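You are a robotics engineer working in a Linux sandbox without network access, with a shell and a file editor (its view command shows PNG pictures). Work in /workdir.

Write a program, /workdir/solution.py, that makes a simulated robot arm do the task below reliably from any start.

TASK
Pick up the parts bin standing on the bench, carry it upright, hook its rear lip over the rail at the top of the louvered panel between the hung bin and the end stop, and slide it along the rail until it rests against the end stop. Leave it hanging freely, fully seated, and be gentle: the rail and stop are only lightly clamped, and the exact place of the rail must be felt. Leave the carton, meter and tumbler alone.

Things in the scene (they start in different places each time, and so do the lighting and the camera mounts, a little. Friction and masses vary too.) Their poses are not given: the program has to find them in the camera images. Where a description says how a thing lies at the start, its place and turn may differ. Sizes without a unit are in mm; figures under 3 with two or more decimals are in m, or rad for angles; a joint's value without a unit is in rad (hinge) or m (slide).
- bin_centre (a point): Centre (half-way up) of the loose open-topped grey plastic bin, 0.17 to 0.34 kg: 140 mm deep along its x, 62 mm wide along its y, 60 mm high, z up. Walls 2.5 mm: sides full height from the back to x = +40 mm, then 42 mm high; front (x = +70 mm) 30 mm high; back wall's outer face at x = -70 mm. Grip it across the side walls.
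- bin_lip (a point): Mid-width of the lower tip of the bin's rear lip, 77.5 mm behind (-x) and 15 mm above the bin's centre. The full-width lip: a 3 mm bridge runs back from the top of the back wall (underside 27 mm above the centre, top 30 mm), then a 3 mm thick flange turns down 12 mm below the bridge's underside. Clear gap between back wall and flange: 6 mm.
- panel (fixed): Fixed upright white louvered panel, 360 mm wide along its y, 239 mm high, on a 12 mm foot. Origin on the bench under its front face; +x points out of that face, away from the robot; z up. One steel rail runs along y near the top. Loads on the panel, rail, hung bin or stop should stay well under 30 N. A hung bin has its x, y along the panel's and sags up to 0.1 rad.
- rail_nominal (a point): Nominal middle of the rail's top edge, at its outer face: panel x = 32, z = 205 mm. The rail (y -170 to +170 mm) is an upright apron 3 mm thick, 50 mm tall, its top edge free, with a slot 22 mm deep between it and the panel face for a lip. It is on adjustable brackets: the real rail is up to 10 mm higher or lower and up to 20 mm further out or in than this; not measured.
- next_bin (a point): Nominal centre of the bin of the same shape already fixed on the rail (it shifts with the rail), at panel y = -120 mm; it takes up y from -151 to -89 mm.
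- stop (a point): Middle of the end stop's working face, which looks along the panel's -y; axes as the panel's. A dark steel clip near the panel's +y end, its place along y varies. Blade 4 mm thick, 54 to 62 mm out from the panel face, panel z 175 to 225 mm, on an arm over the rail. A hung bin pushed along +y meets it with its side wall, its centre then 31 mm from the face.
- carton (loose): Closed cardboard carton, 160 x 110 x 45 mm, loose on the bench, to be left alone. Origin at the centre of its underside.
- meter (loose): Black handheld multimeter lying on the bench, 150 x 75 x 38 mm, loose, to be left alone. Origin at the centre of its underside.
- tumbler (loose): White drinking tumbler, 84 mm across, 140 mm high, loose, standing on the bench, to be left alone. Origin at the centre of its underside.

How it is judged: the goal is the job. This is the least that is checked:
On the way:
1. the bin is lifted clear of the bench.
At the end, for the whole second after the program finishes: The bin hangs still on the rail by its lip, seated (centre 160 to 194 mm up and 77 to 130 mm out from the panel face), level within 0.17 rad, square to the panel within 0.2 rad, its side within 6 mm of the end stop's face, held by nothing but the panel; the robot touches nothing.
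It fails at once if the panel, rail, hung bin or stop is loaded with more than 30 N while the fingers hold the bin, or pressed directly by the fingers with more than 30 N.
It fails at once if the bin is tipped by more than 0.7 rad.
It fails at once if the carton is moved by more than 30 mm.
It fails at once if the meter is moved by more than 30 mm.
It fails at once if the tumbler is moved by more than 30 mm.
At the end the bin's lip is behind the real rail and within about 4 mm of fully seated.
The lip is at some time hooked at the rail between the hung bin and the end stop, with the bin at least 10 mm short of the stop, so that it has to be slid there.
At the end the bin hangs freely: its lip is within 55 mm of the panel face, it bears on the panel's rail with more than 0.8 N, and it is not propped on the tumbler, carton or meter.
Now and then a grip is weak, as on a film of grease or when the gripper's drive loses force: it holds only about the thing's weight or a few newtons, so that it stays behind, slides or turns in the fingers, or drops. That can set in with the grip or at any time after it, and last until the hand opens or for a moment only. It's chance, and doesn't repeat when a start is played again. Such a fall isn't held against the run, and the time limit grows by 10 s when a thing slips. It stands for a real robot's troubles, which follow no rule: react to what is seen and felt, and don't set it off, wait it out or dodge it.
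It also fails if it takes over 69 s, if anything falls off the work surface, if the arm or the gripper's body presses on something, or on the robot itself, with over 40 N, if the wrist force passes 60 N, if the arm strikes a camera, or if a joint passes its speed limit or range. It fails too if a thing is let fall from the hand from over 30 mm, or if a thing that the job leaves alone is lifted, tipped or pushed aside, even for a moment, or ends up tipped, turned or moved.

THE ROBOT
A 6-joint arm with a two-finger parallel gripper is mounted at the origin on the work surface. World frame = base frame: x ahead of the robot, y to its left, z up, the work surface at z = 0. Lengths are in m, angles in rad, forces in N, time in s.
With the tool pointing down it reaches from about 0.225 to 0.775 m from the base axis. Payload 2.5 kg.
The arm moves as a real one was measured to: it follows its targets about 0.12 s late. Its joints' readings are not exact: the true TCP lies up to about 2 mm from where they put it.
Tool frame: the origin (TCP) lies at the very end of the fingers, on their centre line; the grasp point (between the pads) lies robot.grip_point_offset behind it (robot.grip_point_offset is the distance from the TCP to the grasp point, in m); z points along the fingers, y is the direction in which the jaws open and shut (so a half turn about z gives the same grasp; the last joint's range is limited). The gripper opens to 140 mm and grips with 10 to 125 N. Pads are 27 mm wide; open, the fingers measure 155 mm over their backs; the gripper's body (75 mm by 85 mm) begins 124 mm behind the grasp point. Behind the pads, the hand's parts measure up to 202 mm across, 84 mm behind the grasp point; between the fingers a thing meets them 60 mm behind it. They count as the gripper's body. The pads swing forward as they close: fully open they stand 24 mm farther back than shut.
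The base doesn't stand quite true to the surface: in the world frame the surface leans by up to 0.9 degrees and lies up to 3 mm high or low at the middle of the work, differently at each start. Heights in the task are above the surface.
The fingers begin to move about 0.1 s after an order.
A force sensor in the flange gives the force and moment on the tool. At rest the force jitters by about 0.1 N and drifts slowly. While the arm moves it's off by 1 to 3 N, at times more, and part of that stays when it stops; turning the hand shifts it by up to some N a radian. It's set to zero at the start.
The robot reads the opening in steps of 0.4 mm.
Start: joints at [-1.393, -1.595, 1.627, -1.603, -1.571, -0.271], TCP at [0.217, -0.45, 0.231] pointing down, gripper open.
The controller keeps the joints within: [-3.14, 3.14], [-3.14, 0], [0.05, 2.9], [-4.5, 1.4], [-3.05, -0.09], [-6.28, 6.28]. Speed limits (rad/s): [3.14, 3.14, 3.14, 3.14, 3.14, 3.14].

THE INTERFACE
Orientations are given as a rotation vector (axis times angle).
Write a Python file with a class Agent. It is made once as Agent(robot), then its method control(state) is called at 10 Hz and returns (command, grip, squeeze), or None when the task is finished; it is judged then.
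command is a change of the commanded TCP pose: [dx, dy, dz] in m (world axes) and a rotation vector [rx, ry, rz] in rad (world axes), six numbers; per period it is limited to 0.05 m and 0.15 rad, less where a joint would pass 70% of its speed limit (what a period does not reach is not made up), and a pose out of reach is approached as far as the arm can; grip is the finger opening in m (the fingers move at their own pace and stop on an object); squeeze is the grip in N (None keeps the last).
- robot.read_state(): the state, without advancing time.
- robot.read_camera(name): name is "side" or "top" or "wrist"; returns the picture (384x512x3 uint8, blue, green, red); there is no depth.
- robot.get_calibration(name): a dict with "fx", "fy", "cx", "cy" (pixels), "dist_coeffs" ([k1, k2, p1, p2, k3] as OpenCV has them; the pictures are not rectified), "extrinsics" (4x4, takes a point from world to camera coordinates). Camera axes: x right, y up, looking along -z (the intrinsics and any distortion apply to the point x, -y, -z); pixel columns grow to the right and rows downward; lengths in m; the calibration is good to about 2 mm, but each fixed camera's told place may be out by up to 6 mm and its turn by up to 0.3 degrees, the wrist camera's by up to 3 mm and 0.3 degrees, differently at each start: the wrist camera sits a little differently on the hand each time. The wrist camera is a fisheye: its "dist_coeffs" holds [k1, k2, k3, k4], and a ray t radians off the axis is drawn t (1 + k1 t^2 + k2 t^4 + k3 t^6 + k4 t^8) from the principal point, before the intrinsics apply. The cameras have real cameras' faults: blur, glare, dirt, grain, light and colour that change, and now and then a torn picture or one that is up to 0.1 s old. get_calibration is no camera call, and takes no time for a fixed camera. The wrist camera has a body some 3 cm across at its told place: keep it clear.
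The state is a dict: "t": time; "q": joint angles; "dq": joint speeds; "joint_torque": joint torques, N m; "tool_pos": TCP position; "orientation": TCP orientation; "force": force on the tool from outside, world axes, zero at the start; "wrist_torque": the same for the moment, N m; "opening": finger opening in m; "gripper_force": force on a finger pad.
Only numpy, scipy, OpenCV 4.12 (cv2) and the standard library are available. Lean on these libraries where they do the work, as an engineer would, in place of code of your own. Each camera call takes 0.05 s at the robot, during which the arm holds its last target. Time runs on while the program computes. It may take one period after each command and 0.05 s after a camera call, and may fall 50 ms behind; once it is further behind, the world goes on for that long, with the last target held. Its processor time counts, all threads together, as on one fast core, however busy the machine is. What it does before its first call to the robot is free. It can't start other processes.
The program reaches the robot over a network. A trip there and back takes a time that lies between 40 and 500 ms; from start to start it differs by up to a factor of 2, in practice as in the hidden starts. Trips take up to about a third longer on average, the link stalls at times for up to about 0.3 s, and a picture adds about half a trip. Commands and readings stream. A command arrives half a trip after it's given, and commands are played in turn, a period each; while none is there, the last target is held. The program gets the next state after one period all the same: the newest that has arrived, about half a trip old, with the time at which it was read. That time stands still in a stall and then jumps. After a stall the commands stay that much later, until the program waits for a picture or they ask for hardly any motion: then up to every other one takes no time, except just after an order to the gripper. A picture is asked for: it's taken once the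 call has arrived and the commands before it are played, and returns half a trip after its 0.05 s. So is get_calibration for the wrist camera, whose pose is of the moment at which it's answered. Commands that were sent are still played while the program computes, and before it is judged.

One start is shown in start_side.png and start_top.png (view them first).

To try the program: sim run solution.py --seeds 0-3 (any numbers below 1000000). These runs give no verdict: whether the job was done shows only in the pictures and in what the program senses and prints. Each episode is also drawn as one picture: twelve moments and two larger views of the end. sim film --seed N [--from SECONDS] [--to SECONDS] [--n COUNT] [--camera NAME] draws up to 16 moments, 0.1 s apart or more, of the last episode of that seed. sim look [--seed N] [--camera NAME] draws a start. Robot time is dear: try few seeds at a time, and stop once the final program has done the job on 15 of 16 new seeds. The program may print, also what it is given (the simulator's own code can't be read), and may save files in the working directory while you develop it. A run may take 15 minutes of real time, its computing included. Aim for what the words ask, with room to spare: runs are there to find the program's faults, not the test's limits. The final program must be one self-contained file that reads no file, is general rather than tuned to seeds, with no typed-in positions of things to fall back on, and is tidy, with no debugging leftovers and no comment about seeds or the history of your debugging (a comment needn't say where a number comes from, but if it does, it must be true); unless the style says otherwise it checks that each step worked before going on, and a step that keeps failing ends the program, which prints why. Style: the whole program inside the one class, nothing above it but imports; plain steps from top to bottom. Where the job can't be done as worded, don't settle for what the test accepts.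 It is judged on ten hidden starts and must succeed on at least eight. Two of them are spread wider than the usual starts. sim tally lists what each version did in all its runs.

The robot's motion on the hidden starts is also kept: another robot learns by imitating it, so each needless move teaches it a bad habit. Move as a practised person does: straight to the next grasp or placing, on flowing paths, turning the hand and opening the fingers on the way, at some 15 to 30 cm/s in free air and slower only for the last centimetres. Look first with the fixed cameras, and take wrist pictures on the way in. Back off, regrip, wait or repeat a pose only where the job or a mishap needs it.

View /workdir/start_side.png

View /workdir/start_top.png

```bash
cd /workdir; ls -la; sim --help; sim run --help; sim look --help; sim film --help; python3 -c "import cv2,scipy,numpy;print(cv2.__version__,scipy.__version__,numpy.__version__)"; nproc; pip list 2>/dev/null
```

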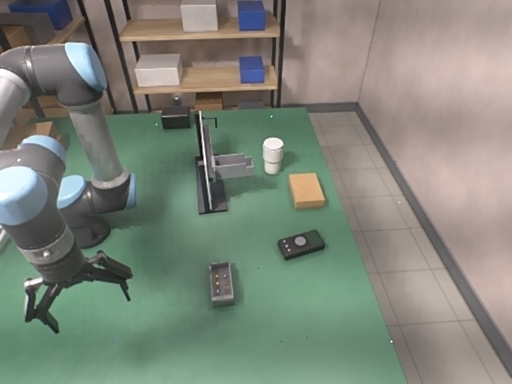

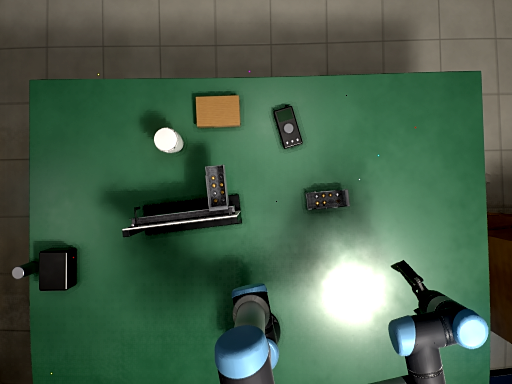

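```text
total 420
drwxr-xr-x  3 agent agent   4096 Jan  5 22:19 .
drwxr-xr-x 23 root  root    4096 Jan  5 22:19 ..
drwxr-xr-x  2 agent agent   4096 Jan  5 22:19 pics
-rw-r--r--  1 agent agent 219061 Jan  1  1970 start_side.png
-rw-r--r--  1 agent agent 193446 Jan  1  1970 start_top.png
usage: sim [-h] {run,look,film,tally} ...

positional arguments:
  {run,look,film,tally}

options:
  -h, --help            show this help message and exit
usage: sim run [-h] [--seeds SEEDS] [--film] program

positional arguments:
  program

options:
  -h, --help     show this help message and exit
  --seeds SEEDS
  --film
usage: sim look [-h] [--seed SEED] [--camera CAMERA]

options:
  -h, --help       show this help message and exit
  --seed SEED
  --camera CAMERA
usage: sim film [-h] [--seed SEED] [--from START] [--to STOP] [--n N]
                [--camera CAMERA]

options:
  -h, --help       show this help message and exit
  --seed SEED
  --from START
  --to STOP
  --n N
  --camera CAMERA
4.12.0 1.16.1 2.3.5
4
```

```bash
cd /workdir; mkdir -p dev data; cat > dev/grab.py <<'E'
import numpy as np, cv2, pickle, time, os
class Agent:
    def __init__(s, robot):
        s.r=robot
    def control(s, st):
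        d={'st':st,'gpo':s.r.grip_point_offset}
        for n in ('top','side','wrist'):
            d[n]=[s.r.read_camera(n) for _ in range(2 if n!='wrist' else 1)]; d[n+'_c']=s.r.get_calibration(n)
            print(n, s.r.read_state()['t'])
        k=int(abs(d['top_c']['extrinsics'][0][3])*1e7)
        print('key',k)
        pickle.dump(d,open('/workdir/data/g_%d.pkl'%k,'wb'))
        return None
E
time sim run dev/grab.py --seeds 0-1; ls data pics; sim look --seed 2 --camera top; sim tally
```

```text
seed 0: ran (2.72 s)
  peaks (forces smoothed over 0.04 s; joint_speed as a share of its limit): {'wrist_N': 0.04, 'joint_speed': 0.0}
  printed:
    top 0.4167
    side 0.95
    wrist 1.3333
    key 104253
seed 1: ran (2.75 s)
  peaks (forces smoothed over 0.04 s; joint_speed as a share of its limit): {'wrist_N': 0.02, 'joint_speed': 0.0}
  printed:
    top 0.4083
    side 0.975
    wrist 1.3833
    key 129625
2 run
data:
g_104253.pkl
g_129625.pkl

pics:
picture: /workdir/pics/look_1.png
version 1, dev/grab.py: 2 runs, on seeds 0-1; peak wrist force 0 N, highest fall 0 mm, largest shift of a thing to be left alone 0 mm
The program as it stands hasn't run.

real	0m6.728s
user	0m0.039s
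sys	0m0.014s
```

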